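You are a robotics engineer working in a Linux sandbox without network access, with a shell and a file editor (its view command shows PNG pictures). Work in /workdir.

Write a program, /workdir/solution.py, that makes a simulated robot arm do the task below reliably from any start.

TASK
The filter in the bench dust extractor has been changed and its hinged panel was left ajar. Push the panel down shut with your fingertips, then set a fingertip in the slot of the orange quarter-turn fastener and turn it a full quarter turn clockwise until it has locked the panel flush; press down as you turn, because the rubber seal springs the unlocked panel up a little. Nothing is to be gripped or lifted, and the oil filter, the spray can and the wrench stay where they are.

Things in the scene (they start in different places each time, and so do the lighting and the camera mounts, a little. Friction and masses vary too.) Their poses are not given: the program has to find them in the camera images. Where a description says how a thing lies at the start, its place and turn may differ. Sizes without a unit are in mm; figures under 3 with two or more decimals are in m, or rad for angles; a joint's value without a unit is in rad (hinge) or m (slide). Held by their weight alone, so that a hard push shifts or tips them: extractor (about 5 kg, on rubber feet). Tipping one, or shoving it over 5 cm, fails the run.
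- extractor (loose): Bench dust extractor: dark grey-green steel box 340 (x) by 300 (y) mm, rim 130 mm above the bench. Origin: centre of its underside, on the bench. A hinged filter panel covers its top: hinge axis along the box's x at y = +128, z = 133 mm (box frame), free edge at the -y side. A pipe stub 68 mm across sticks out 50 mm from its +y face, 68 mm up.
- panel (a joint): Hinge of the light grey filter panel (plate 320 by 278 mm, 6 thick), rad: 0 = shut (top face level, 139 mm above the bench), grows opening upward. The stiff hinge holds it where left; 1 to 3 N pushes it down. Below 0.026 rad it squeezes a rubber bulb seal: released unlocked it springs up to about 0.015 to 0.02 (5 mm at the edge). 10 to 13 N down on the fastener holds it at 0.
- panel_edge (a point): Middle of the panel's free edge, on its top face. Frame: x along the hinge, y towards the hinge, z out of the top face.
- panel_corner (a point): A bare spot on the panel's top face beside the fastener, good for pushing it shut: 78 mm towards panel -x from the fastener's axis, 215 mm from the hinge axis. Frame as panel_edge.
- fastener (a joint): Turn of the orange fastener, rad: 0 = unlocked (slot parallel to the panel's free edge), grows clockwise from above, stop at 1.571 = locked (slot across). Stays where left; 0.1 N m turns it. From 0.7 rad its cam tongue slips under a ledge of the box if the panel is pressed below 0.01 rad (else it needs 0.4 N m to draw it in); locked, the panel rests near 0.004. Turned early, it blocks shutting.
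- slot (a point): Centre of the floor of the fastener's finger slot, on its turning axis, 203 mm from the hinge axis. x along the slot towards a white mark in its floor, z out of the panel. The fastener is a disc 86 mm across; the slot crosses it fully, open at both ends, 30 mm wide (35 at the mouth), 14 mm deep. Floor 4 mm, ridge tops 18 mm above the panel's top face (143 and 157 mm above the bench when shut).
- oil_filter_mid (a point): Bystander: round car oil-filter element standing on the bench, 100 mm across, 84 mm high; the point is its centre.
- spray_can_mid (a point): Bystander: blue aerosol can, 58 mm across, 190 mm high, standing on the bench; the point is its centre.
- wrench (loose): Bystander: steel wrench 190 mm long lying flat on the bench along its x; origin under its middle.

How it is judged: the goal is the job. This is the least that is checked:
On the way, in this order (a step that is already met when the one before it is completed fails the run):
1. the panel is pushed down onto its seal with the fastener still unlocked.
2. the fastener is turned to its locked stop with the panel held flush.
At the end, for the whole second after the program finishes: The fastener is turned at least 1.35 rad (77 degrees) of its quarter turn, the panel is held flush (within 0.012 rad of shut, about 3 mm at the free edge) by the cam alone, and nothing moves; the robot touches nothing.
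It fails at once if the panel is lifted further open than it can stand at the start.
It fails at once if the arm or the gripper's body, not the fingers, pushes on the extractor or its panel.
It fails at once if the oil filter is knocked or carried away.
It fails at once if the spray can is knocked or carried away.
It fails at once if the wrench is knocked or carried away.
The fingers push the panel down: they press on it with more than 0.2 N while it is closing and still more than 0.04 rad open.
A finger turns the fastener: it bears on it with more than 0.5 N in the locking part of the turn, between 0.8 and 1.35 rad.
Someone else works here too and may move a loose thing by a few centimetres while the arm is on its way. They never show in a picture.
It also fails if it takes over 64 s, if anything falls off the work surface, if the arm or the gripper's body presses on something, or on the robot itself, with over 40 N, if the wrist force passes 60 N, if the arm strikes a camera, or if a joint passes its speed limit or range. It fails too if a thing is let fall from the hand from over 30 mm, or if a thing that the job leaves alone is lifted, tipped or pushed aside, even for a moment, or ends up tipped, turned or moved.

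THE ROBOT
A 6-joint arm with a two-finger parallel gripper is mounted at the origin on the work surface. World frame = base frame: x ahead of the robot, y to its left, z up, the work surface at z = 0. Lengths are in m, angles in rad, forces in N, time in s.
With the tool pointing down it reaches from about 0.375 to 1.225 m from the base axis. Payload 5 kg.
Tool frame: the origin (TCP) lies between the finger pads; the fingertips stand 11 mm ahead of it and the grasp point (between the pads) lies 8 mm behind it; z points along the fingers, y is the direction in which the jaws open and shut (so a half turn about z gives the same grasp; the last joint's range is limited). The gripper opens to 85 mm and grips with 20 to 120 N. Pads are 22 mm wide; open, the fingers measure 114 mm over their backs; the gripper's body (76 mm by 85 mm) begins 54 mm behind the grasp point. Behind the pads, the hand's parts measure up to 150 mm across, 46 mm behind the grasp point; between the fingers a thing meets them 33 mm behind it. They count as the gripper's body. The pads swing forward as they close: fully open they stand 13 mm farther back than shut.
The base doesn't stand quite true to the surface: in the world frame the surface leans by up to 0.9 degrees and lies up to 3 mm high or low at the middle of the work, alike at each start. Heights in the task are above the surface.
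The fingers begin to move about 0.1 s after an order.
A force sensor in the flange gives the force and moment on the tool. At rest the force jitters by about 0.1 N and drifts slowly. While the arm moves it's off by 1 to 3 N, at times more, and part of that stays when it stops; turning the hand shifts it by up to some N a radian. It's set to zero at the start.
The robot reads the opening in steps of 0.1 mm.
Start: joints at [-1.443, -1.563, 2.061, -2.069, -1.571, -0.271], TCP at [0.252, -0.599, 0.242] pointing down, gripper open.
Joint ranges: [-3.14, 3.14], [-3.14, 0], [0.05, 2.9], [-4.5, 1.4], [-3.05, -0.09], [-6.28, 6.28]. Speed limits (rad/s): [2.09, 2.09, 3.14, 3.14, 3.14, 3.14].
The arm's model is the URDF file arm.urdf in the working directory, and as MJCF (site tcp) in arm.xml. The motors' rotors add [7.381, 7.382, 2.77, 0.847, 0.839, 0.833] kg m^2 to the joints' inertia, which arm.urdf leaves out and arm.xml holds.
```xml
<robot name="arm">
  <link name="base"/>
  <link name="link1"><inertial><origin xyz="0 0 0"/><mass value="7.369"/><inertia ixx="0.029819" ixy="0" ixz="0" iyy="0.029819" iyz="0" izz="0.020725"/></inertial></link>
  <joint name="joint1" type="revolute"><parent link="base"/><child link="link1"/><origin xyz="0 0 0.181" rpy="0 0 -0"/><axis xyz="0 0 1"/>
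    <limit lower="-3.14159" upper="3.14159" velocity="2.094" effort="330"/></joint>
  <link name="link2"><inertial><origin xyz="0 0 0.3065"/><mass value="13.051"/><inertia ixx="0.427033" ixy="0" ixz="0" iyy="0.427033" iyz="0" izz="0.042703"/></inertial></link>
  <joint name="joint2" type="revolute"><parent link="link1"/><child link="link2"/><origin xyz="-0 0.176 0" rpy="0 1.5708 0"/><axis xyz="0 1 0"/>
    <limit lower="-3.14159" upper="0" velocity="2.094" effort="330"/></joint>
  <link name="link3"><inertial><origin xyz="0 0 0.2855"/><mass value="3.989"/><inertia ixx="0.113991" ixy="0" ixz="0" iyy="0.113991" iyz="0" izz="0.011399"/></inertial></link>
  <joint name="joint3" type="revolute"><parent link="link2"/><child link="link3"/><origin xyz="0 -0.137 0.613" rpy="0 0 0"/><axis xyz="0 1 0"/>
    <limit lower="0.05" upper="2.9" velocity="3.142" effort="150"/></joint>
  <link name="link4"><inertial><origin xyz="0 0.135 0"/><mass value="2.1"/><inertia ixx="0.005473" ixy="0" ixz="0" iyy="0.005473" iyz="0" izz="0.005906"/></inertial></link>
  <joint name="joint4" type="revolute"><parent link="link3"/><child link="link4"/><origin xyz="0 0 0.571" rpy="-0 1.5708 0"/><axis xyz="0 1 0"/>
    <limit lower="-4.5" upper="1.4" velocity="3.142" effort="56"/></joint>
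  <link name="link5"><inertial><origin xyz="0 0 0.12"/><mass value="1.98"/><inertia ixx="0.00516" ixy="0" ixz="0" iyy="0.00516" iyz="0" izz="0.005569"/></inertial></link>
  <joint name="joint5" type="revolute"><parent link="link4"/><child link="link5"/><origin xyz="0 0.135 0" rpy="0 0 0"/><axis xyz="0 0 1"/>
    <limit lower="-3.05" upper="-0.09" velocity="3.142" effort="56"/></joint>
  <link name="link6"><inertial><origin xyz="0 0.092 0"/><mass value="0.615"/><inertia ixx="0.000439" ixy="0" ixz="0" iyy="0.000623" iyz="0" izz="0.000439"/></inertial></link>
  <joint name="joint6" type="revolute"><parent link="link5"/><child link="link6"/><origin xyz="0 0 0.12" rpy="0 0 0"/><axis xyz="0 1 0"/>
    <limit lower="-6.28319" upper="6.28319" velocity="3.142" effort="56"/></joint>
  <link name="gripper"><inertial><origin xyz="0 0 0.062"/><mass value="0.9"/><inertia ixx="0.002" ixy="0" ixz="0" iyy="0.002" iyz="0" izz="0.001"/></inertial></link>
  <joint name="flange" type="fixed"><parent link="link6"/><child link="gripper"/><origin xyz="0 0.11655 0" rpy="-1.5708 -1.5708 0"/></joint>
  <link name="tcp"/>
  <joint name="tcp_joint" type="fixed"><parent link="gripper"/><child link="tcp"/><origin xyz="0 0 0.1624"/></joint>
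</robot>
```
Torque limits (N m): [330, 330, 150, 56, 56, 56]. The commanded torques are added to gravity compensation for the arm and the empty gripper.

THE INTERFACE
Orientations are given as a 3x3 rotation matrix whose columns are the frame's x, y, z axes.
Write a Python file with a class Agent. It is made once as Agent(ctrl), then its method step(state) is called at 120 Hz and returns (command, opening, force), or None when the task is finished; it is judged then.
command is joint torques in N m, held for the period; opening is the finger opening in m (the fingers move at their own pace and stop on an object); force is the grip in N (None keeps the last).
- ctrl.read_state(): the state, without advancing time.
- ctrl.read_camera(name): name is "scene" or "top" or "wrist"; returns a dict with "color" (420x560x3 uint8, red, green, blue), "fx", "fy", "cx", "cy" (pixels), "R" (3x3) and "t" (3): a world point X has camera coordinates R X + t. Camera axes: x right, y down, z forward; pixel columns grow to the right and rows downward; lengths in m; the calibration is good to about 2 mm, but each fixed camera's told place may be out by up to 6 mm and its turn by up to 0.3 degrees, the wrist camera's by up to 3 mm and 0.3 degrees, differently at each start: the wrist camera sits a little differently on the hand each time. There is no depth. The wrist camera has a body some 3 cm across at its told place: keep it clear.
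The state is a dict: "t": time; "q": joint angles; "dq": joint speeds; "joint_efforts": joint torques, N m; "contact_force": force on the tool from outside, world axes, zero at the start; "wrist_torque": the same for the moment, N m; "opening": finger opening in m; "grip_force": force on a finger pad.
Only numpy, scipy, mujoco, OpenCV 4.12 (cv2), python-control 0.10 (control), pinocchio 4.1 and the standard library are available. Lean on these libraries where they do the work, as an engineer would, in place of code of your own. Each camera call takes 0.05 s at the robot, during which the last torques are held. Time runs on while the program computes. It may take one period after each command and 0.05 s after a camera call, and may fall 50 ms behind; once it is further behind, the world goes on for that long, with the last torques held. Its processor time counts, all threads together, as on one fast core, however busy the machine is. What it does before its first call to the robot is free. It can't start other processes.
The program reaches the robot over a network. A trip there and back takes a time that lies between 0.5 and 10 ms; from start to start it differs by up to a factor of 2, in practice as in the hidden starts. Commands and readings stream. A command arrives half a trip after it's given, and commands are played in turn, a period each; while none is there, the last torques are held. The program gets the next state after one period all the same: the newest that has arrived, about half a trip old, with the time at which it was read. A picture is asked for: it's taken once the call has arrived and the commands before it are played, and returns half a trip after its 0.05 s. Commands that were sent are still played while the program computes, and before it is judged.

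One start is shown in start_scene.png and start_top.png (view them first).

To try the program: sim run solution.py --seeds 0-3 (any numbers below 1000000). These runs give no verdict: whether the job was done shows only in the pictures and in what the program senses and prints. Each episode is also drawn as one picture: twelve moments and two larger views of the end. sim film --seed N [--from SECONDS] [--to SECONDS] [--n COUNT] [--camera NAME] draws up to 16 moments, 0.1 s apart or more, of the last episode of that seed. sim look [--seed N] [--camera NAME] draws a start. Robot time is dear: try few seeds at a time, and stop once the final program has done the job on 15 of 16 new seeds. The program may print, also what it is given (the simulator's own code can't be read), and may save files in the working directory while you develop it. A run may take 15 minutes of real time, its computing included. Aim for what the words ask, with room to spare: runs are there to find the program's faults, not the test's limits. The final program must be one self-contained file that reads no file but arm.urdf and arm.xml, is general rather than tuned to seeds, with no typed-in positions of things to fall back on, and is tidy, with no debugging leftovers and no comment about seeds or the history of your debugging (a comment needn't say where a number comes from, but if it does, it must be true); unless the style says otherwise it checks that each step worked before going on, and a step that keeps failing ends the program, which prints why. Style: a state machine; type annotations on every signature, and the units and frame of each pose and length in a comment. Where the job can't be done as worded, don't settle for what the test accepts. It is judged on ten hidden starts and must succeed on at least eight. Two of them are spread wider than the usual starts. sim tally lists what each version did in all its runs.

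View /workdir/start_scene.png

View /workdir/start_top.png

```bash
cd /workdir; ls -la; cat arm.xml; sim --help; sim run --help; sim look --help; sim film --help; nproc
```

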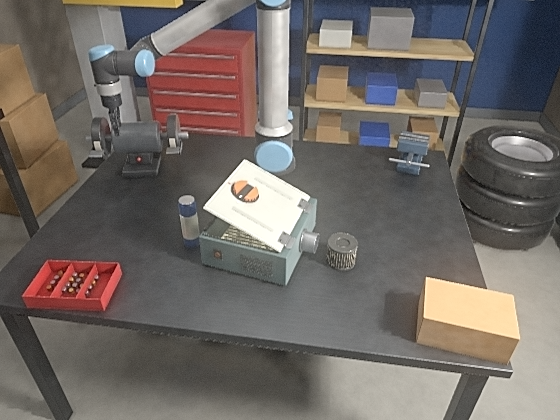

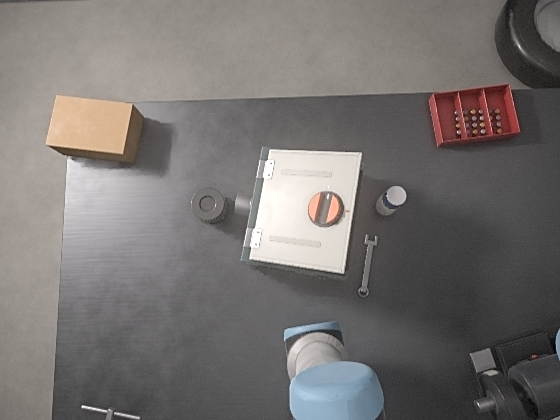

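```text
total 660
drwxr-xr-x  3 agent agent   4096 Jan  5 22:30 .
drwxr-xr-x 23 root  root    4096 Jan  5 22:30 ..
-rw-r--r--  1 agent agent   2861 Jan  1  1970 arm.urdf
-rw-r--r--  1 agent agent   1916 Jan  1  1970 arm.xml
drwxr-xr-x  2 agent agent   4096 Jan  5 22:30 pics
-rw-r--r--  1 agent agent 355386 Jan  1  1970 start_scene.png
-rw-r--r--  1 agent agent 296709 Jan  1  1970 start_top.png
<mujoco model="arm">
  <compiler angle="radian" eulerseq="XYZ"/>
  <worldbody>
    <body name="link1" pos="0 0 0.181" euler="0 0 -0">
      <joint name="joint1" axis="0 0 1" range="-3.14159 3.14159" armature="7.38"/>
      <inertial pos="0 0 0" mass="7.369" fullinertia="0.029819 0.029819 0.020725 0 0 0"/>
      <body name="link2" pos="-0 0.176 0" euler="0 1.5708 0">
        <joint name="joint2" axis="0 1 0" range="-3.14159 0" armature="7.38"/>
        <inertial pos="0 0 0.3065" mass="13.051" fullinertia="0.427033 0.427033 0.042703 0 0 0"/>
        <body name="link3" pos="0 -0.137 0.613" euler="0 0 0">
          <joint name="joint3" axis="0 1 0" range="0.05 2.9" armature="2.77"/>
          <inertial pos="0 0 0.2855" mass="3.989" fullinertia="0.113991 0.113991 0.011399 0 0 0"/>
          <body name="link4" pos="0 0 0.571" euler="-0 1.5708 0">
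            <joint name="joint4" axis="0 1 0" range="-4.5 1.4" armature="0.847"/>
            <inertial pos="0 0.135 0" mass="2.1" fullinertia="0.005473 0.005473 0.005906 0 0 0"/>
            <body name="link5" pos="0 0.135 0" euler="0 0 0">
              <joint name="joint5" axis="0 0 1" range="-3.05 -0.09" armature="0.839"/>
              <inertial pos="0 0 0.12" mass="1.98" fullinertia="0.00516 0.00516 0.005569 0 0 0"/>
              <body name="link6" pos="0 0 0.12" euler="0 0 0">
                <joint name="joint6" axis="0 1 0" range="-6.28319 6.28319" armature="0.833"/>
                <inertial pos="0 0.092 0" mass="0.615" fullinertia="0.000439 0.000623 0.000439 0 0 0"/>
                <body name="gripper" pos="0 0.11655 0" euler="-1.5708 -1.5708 0">
                  <inertial pos="0 0 0.062" mass="0.9" diaginertia="0.002 0.002 0.001"/>
                  <site name="tcp" pos="0 0 0.1624"/>
                </body>
              </body>
            </body>
          </body>
        </body>
      </body>
    </body>
  </worldbody>
</mujoco>usage: sim [-h] {run,look,film,tally} ...

positional arguments:
  {run,look,film,tally}

options:
  -h, --help            show this help message and exit
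usage: sim run [-h] [--seeds SEEDS] [--film] program

positional arguments:
  program

options:
  -h, --help     show this help message and exit
  --seeds SEEDS
  --film
usage: sim look [-h] [--seed SEED] [--camera CAMERA]

options:
  -h, --help       show this help message and exit
  --seed SEED
  --camera CAMERA
usage: sim film [-h] [--seed SEED] [--from START] [--to STOP] [--n N]
                [--camera CAMERA]

options:
  -h, --help       show this help message and exit
  --seed SEED
  --from START
  --to STOP
  --n N
  --camera CAMERA
4
```

```bash
cd /workdir; for s in 1 2 3 4 5 6; do sim look --seed $s --camera top; sim look --seed $s --camera scene; done; sim look --seed 1 --camera wrist; ls pics; python -c "import mujoco,cv2;print(mujoco.__version__)"; sim tally
```

```text
picture: /workdir/pics/look_1.png
picture: /workdir/pics/look_2.png
picture: /workdir/pics/look_3.png
picture: /workdir/pics/look_4.png
picture: /workdir/pics/look_5.png
picture: /workdir/pics/look_6.png
picture: /workdir/pics/look_7.png
picture: /workdir/pics/look_8.png
picture: /workdir/pics/look_9.png
picture: /workdir/pics/look_10.png
picture: /workdir/pics/look_11.png
picture: /workdir/pics/look_12.png
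picture: /workdir/pics/look_13.png
look_1.png
look_10.png
look_11.png
look_12.png
look_13.png
look_2.png
look_3.png
look_4.png
look_5.png
look_6.png
look_7.png
look_8.png
look_9.png
3.10.0
no runs yet
```

```bash
cd /workdir; python -c "
import cv2,numpy as np
im=[cv2.imread(f'pics/look_{i}.png') for i in range(1,14)]
print(im[0].shape)
cv2.imwrite('m1.png',np.vstack([np.hstack(im[0:6:2]),np.hstack(im[6:12:2])]))
cv2.imwrite('m2.png',np.vstack([np.hstack(im[1:6:2]),np.hstack(im[7:12:2])]))
"
```

View /workdir/m1.png

View /workdir/m2.png

View /workdir/pics/look_13.png

```text
(420, 560, 3)
```

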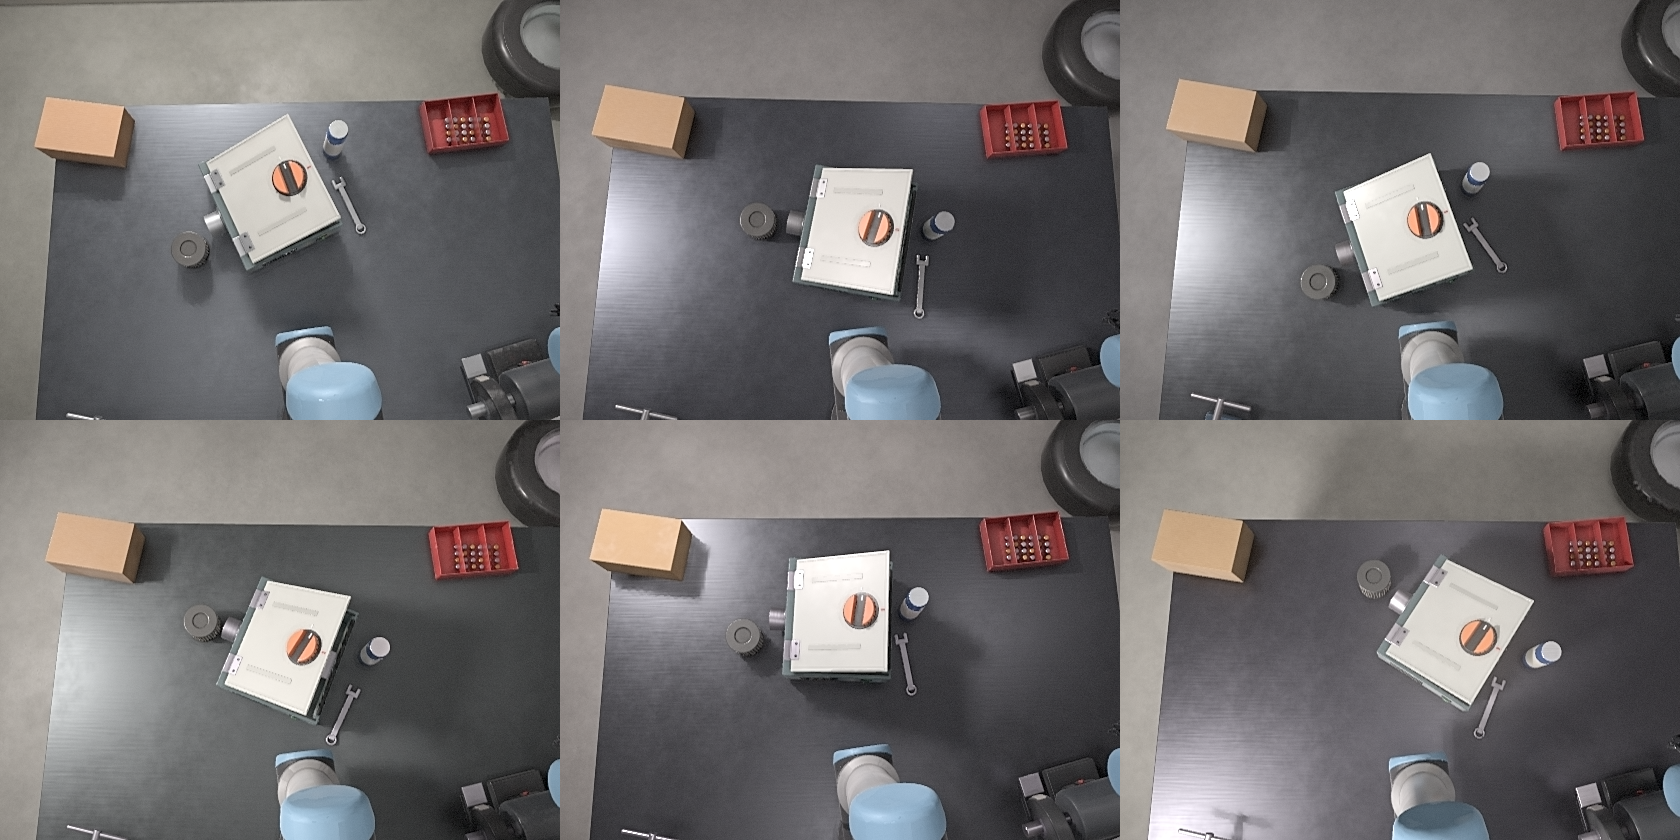

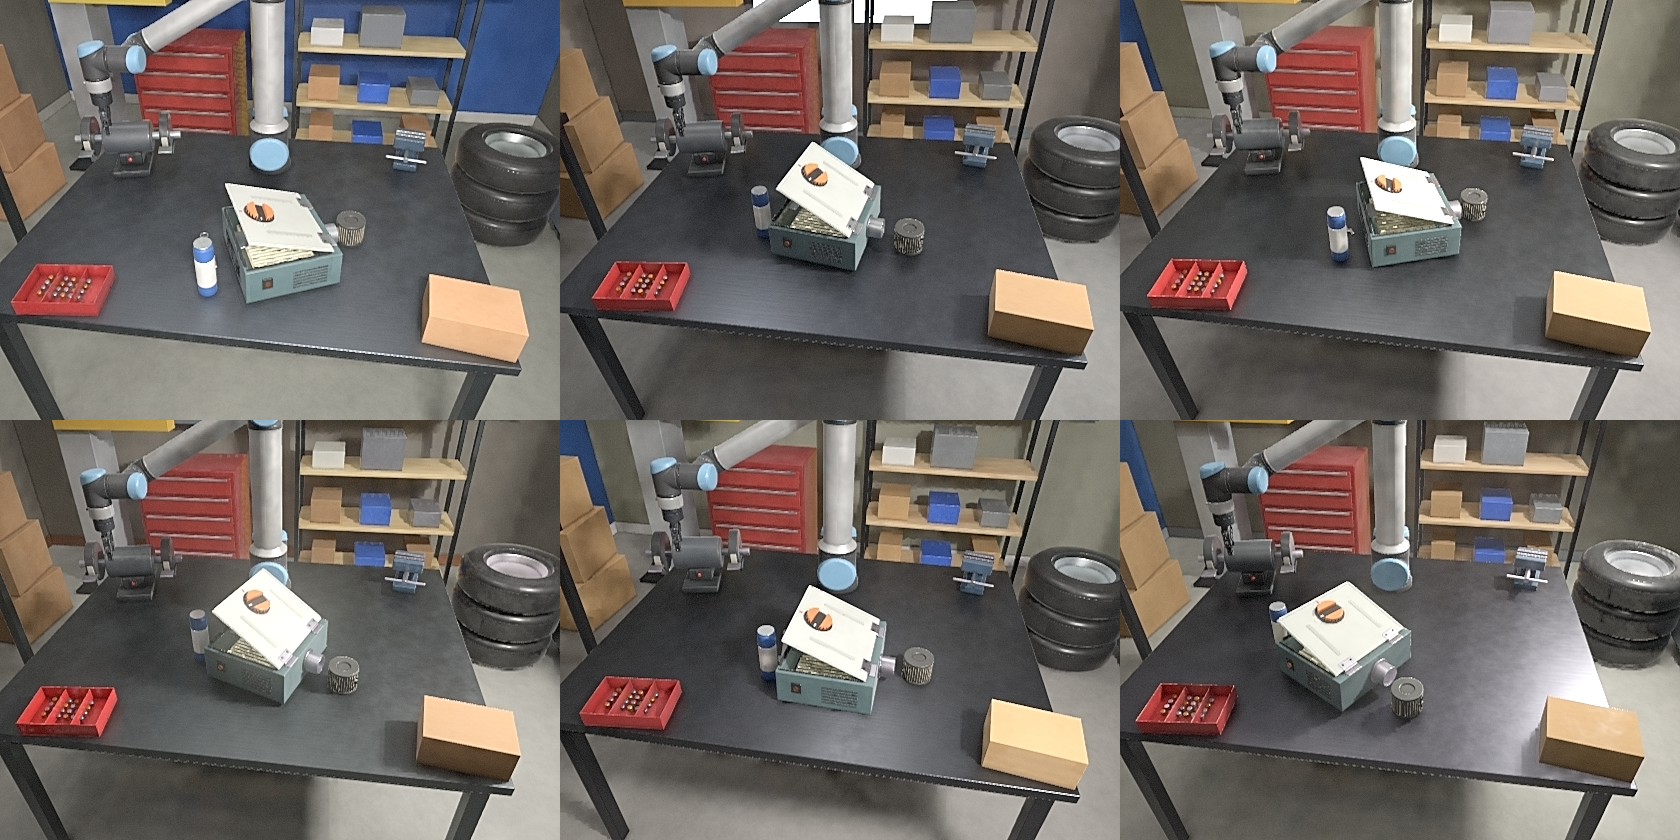

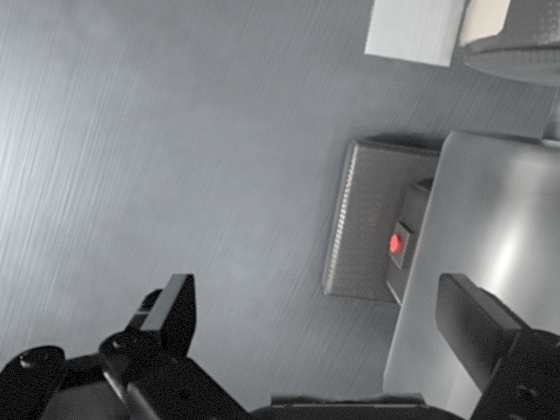

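```bash
cd /workdir; mkdir -p data; cat > probe.py <<'E'
import numpy as np, mujoco, cv2, pickle, time
from scipy.spatial.transform import Rotation as Rot
DT=1/120
def down(y):
    c,s=np.cos(y),np.sin(y); return np.array([[c,s,0],[s,-c,0],[0,0,-1.]])
class Agent:
    def __init__(s,ctrl):
        s.m=mujoco.MjModel.from_xml_path('arm.xml'); s.d=mujoco.MjData(s.m); s.c=ctrl
        s.s=ctrl.read_state(); s.qd=np.array(s.s['q']); s.v=np.zeros(6); s.a=np.zeros(6); s.I=np.zeros(6); s.op=0.085
        s.g=s.run(); s.log=[]; s.shots=[]
    def fk(s,q):
        s.d.qpos[:]=q; mujoco.mj_kinematics(s.m,s.d); mujoco.mj_comPos(s.m,s.d)
        J=np.zeros((6,6)); mujoco.mj_jacSite(s.m,s.d,J[:3],J[3:],0)
        return s.d.site_xpos[0].copy(),s.d.site_xmat[0].reshape(3,3).copy(),J
    def ik(s,p,R):
        q=s.qd.copy()
        for i in range(100):
            P,RR,J=s.fk(q); e=np.r_[p-P,Rot.from_matrix(R@RR.T).as_rotvec()]
            dq=np.linalg.solve(J,e); q+=dq*min(1,.1/(abs(dq).max()+1e-12))
            if abs(dq).max()<1e-6: break
        return q
    def mv(s,q,T):
        q0=s.qd.copy(); n=int(T/DT)
        for i in range(1,n+1):
            u=i/n; s.qd=q0+(q-q0)*(10*u**3-15*u**4+6*u**5); s.v=(q-q0)*30*u*u*(1-u)**2/T; s.a=(q-q0)*(60*u-180*u*u+120*u**3)/T/T
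            yield
        for i in range(60): yield
    def shot(s,*names):
        s.shots.append(dict(state=s.s,fk=s.fk(s.s['q'])[:2],**{n:s.c.read_camera(n) for n in names}))
    def run(s):
        s.shot('top','scene','wrist'); sh=s.shots[0]; p,R=sh['fk']
        print('R',R)
        for n in('top','scene','wrist'):
            c=sh[n]; print(n,c['fx'],c['fy'],c['cx'],c['cy'],-np.array(c['R']).T@c['t'])
        print('in tool',R.T@(-np.array(c['R']).T@c['t']-p),R.T@np.array(c['R']).T)
        c=sh['top']; h=cv2.cvtColor(c['color'],cv2.COLOR_RGB2HSV)
        w=((h[...,1]<50)&(h[...,2]>190)).astype(np.uint8)
        o=((h[...,0]>4)&(h[...,0]<16)&(h[...,1]>100)&(h[...,2]>150)).astype(np.float32)
        sc=cv2.blur(o,(31,31))*cv2.blur(w.astype(np.float32),(61,61))**2
        v,u=np.unravel_index(sc.argmax(),sc.shape); Rc=np.array(c['R']); C=-Rc.T@c['t']; r=Rc.T@[(u-c['cx'])/c['fx'],(v-c['cy'])/c['fy'],1]
        X=C+r*(0.24-C[2])/r[2]; print(u,v,X)
        yield
        yield from s.mv(s.ik(p+[0,0,.25],R),1.5)
        yield from s.mv(s.ik(np.r_[X[:2],.5],down(np.pi/2)),3); s.shot('top','scene','wrist'); print(s.qd)
        s.op=0
        yield from s.mv(s.ik(np.r_[X[:2],.38],down(np.pi/2)),1.5); s.shot('top','scene','wrist')
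        s.op=.045
        yield from s.mv(s.qd+[0,0,0,0,0,-np.pi*np.sign(s.qd[5])],3); s.shot('top','scene','wrist')
        yield from s.mv(s.ik(np.r_[X[:2],.40],down(-np.pi/2)),2)
        pickle.dump((s.shots,s.log),open('data/probe_%d_%d.pkl'%(u,v),'wb'))
    def step(s,st):
        s.s=st
        try: next(s.g)
        except StopIteration: return None
        q=np.array(st['q']);dq=np.array(st['dq']); d=s.d
        d.qpos[:]=q; d.qvel[:]=dq; s.m.opt.gravity[:]=0; w=22
        d.qacc[:]=s.a+w*w*(s.qd-q)+1.6*w*(s.v-dq); mujoco.mj_inverse(s.m,d); tau=d.qfrc_inverse.copy()
        s.log.append(np.r_[st['t'],q,dq,s.qd,s.v,tau,st['contact_force'],st['wrist_torque'],st['opening'],s.a])
        return tau,s.op,20
E
sim run probe.py --seeds 1-2; ls data
```

```text
seed 1: stopped at 2.53 s: the force at the wrist passed 60 N (2.53 s)
  peaks (forces smoothed over 0.04 s; joint_speed as a share of its limit): {'wrist_N': 61.6, 'joint_speed': 0.18}
  printed:
    R [[ 3.88310790e-01 -9.21528457e-01 -1.81588824e-04]
     [-9.21527479e-01 -3.88310653e-01  1.39342488e-03]
     [-1.35459356e-03 -3.73742826e-04 -9.99999013e-01]]
    top 463.9490310851053 463.9490310851053 280.4370133140204 209.85637128204277 [0.3265925  0.08573621 1.4164024 ]
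    scene 445.4165667499967 445.4165667499967 276.63652041674356 205.9946365522466 [1.75058045 0.23976422 1.01280896]
    wrist 402.0657783736675 402.0657783736675 275.34486863753244 206.26500504161888 [ 0.29403229 -0.65599923  0.37334992]
    in tool [ 0.06899997 -0.01614292 -0.13189342] [[ 6.37237782e-05 -9.63023660e-01 -2.69416825e-01]
     [ 9.99999997e-01  7.51101640e-05 -3.19545262e-05]
     [ 5.10089067e-05 -2.69416822e-01  9.63023662e-01]]
    287 179 [0.64309139 0.07266211 0.24      ]
seed 2: stopped at 2.18 s: the force at the wrist passed 60 N (2.18 s)
  peaks (forces smoothed over 0.04 s; joint_speed as a share of its limit): {'wrist_N': 61.77, 'joint_speed': 0.18}
  printed:
    R [[ 3.88318218e-01 -9.21525323e-01 -2.00610552e-04]
     [-9.21524310e-01 -3.88318099e-01  1.41460320e-03]
     [-1.38149338e-03 -3.64448692e-04 -9.99998979e-01]]
    top 463.9490310851053 463.9490310851053 280.4370133140204 209.85637128204277 [0.33783713 0.10217591 1.42339998]
    scene 445.4165667499967 445.4165667499967 276.63652041674356 205.9946365522466 [1.76601877 0.27086918 1.0346788 ]
    wrist 402.0657783736675 402.0657783736675 275.34486863753244 206.26500504161888 [ 0.29403476 -0.65599909  0.37334819]
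    in tool [ 0.06900723 -0.01613244 -0.13190155] [[ 5.56594633e-05 -9.63030909e-01 -2.69390917e-01]
     [ 9.99999997e-01  6.98494175e-05 -4.30886275e-05]
     [ 6.03124787e-05 -2.69390914e-01  9.63030909e-01]]
    312 225 [ 0.53056194 -0.00199609  0.24      ]
seed 1 drawn, picture: /workdir/pics/film_2_1.png
seed 2 drawn, picture: /workdir/pics/film_2_2.png
2 run
```

View /workdir/pics/film_2_1.png

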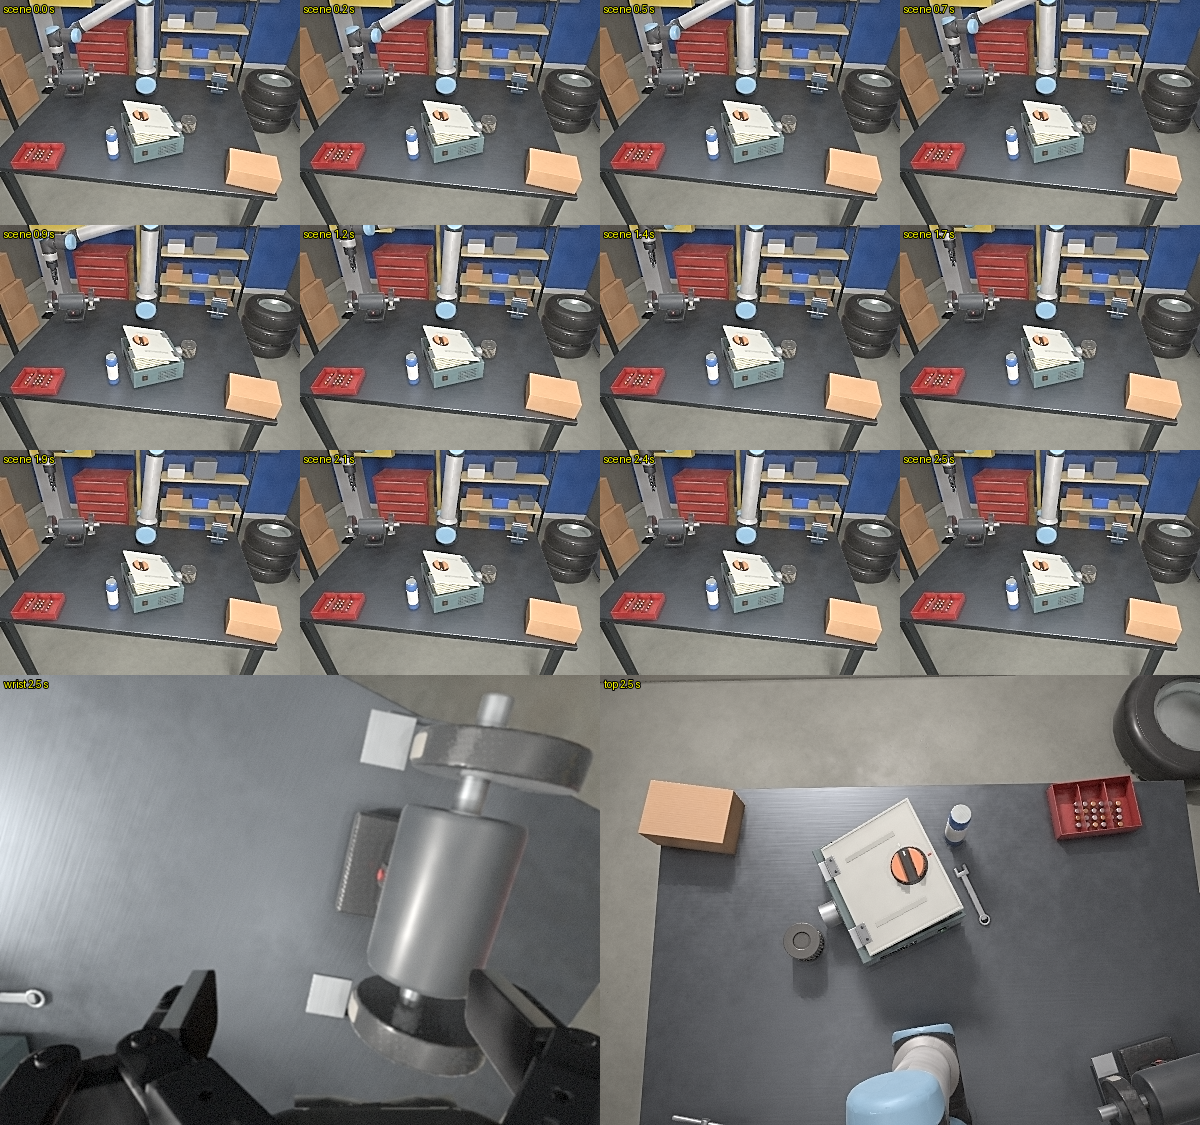

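```bash
cd /workdir; sed -i 's/w=22/w=12/' probe.py; sed -i "s/^        return tau,s.op,20/        if len(s.log)%60==0: np.save('data\/log.npy',np.array(s.log))\n        return tau,s.op,20/" probe.py; sim run probe.py --seeds 1 | grep -v '^     '; python -c "import matplotlib; print('mpl')"; ls data
```

```text
seed 1: ran (15.49 s)
  peaks (forces smoothed over 0.04 s; joint_speed as a share of its limit): {'wrist_N': 1.01, 'joint_speed': 0.62}
  printed:
    R [[ 3.88310790e-01 -9.21528457e-01 -1.81588824e-04]
    top 463.9490310851053 463.9490310851053 280.4370133140204 209.85637128204277 [0.3265925  0.08573621 1.4164024 ]
    scene 445.4165667499967 445.4165667499967 276.63652041674356 205.9946365522466 [1.75058045 0.23976422 1.01280896]
    wrist 402.0657783736675 402.0657783736675 275.34486863753244 206.26500504161888 [ 0.29403229 -0.65599923  0.37334992]
    in tool [ 0.06899997 -0.01614292 -0.13189342] [[ 6.37237782e-05 -9.63023660e-01 -2.69416825e-01]
    287 179 [0.64309139 0.07266211 0.24      ]
    [-0.15969477 -1.68119257  1.70101189 -1.59061937 -1.57079691 -1.73048743]
seed 1 drawn, picture: /workdir/pics/film_3_1.png
1 run
mpl
log.npy
probe_287_179.pkl
```

```bash
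cd /workdir; cat > pl.py <<'E'
import pickle,numpy as np,cv2,matplotlib; matplotlib.use('Agg'); import matplotlib.pyplot as P
sh,L=pickle.load(open('data/probe_287_179.pkl','rb')); L=np.array(L); t=L[:,0]
f,a=P.subplots(7,3,figsize=(20,16))
for j in range(6):
    a[j,0].plot(t,1e3*(L[:,13+j]-L[:,1+j])); a[j,1].plot(t,L[:,7+j],t,L[:,19+j]); a[j,2].plot(t,L[:,25+j])
a[6,0].plot(t,L[:,31:34]);a[6,1].plot(t,L[:,34:37]);a[6,2].plot(t[1:],np.diff(t),t,L[:,37])
for x in a.flat:x.grid()
P.tight_layout();P.savefig('p.png',dpi=80)
cv2.imwrite('m1.png',np.vstack([np.hstack([s[n]['color'][...,::-1] for s in sh[1:]]) for n in('wrist','top','scene')]))
E
python pl.py
```

View /workdir/p.png

View /workdir/m1.png

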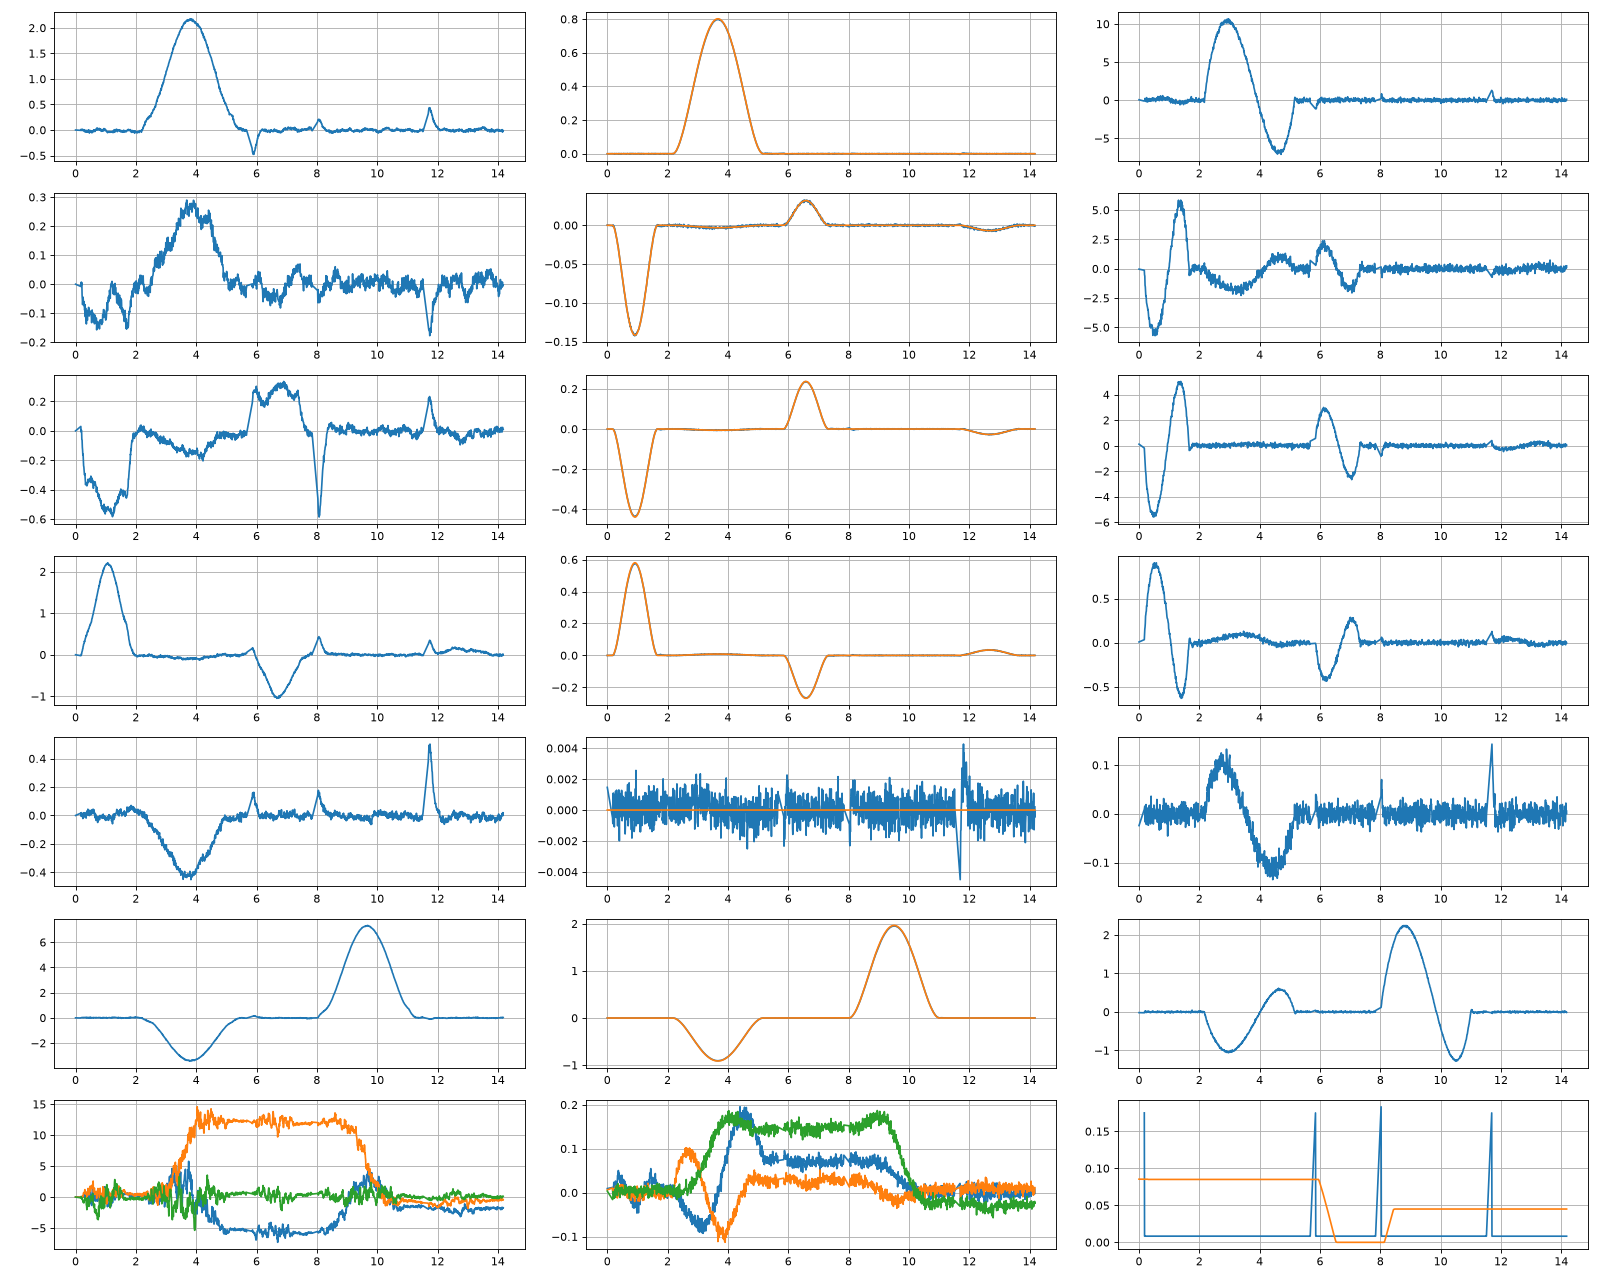

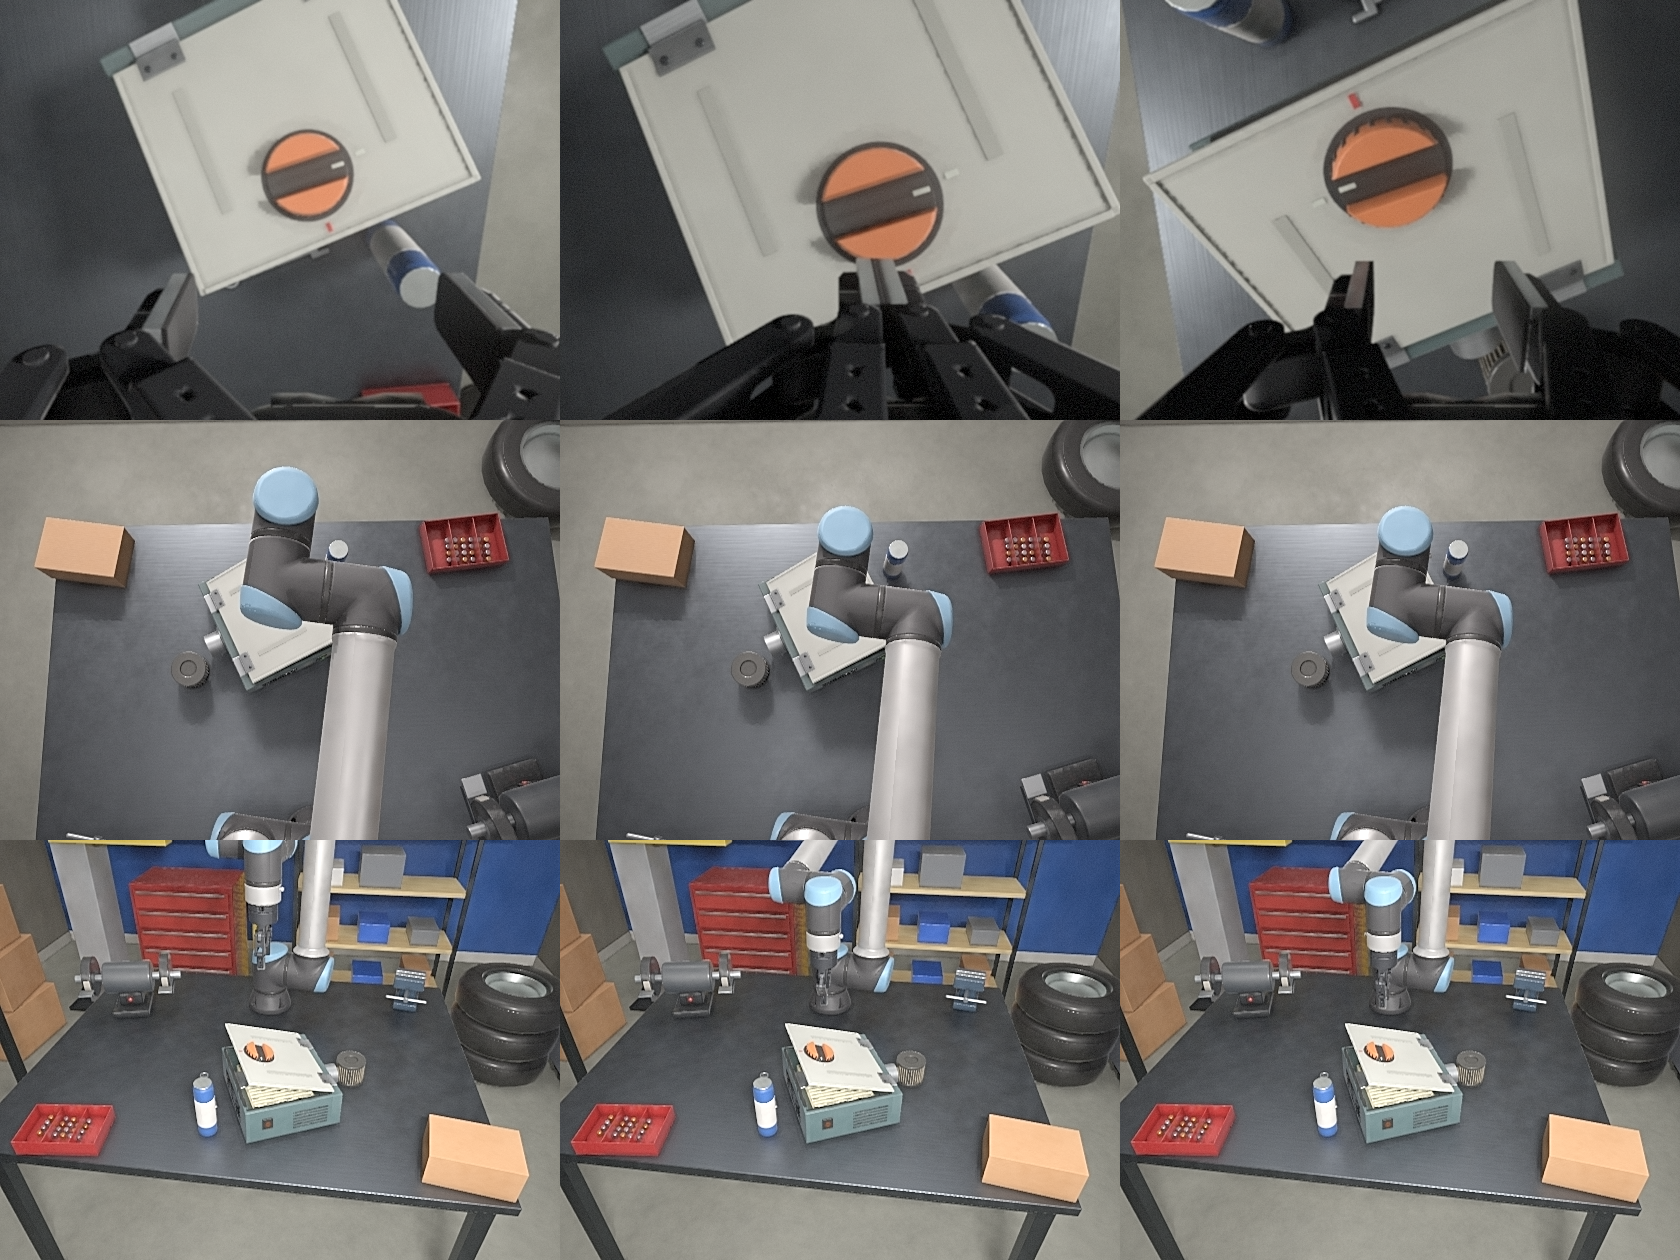

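```bash
cd /workdir; cat > pl.py <<'E'
import pickle,numpy as np,cv2,matplotlib; matplotlib.use('Agg'); import matplotlib.pyplot as P
from scipy.signal import welch
sh,L=pickle.load(open('data/probe_287_179.pkl','rb')); L=np.array(L); t=L[:,0]
f,a=P.subplots(3,1,figsize=(14,12))
for j in range(6):
    a[0].semilogy(*welch(L[5:650,7+j]-L[5:650,19+j],120,nperseg=128),label=str(j))
    a[1].semilogy(*welch(L[5:650,31+j],120,nperseg=128))
a[0].legend(); a[2].plot(t[:400],L[:400,31:34])
P.tight_layout();P.savefig('p.png',dpi=70)
z=lambda im,x,y,r,k:cv2.resize(im[y-r:y+r,x-r:x+r,::-1],(800,800),interpolation=cv2.INTER_CUBIC)
cv2.imwrite('m1.png',np.vstack([np.hstack([z(sh[2]['wrist']['color'],320,205,90,0),z(sh[3]['wrist']['color'],268,168,90,0)]),np.hstack([z(sh[0]['top']['color'],275,190,90,0),z(sh[0]['scene']['color'],280,230,90,0)])]))
print(sh[1]['state'])
E
python pl.py
```

View /workdir/p.png

View /workdir/m1.png

```text
{'t': 5.675, 'q': array([-0.15968246, -1.68118733,  1.70102437, -1.59067821, -1.57079101,
       -1.73046855]), 'dq': array([ 0.00120442, -0.00185061, -0.00109724,  0.00057101,  0.00097667,
        0.00045085]), 'joint_efforts': array([-1.65978451e-01, -3.61939186e+01, -4.66014161e+01, -4.10481204e+00,
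       -2.37059325e-02, -1.93524438e-02]), 'contact_force': array([-5.33431102, 12.40956626,  0.71705802]), 'wrist_torque': array([0.07311075, 0.03066226, 0.14870778]), 'grip_force': 0.0, 'opening': 0.085034}
```

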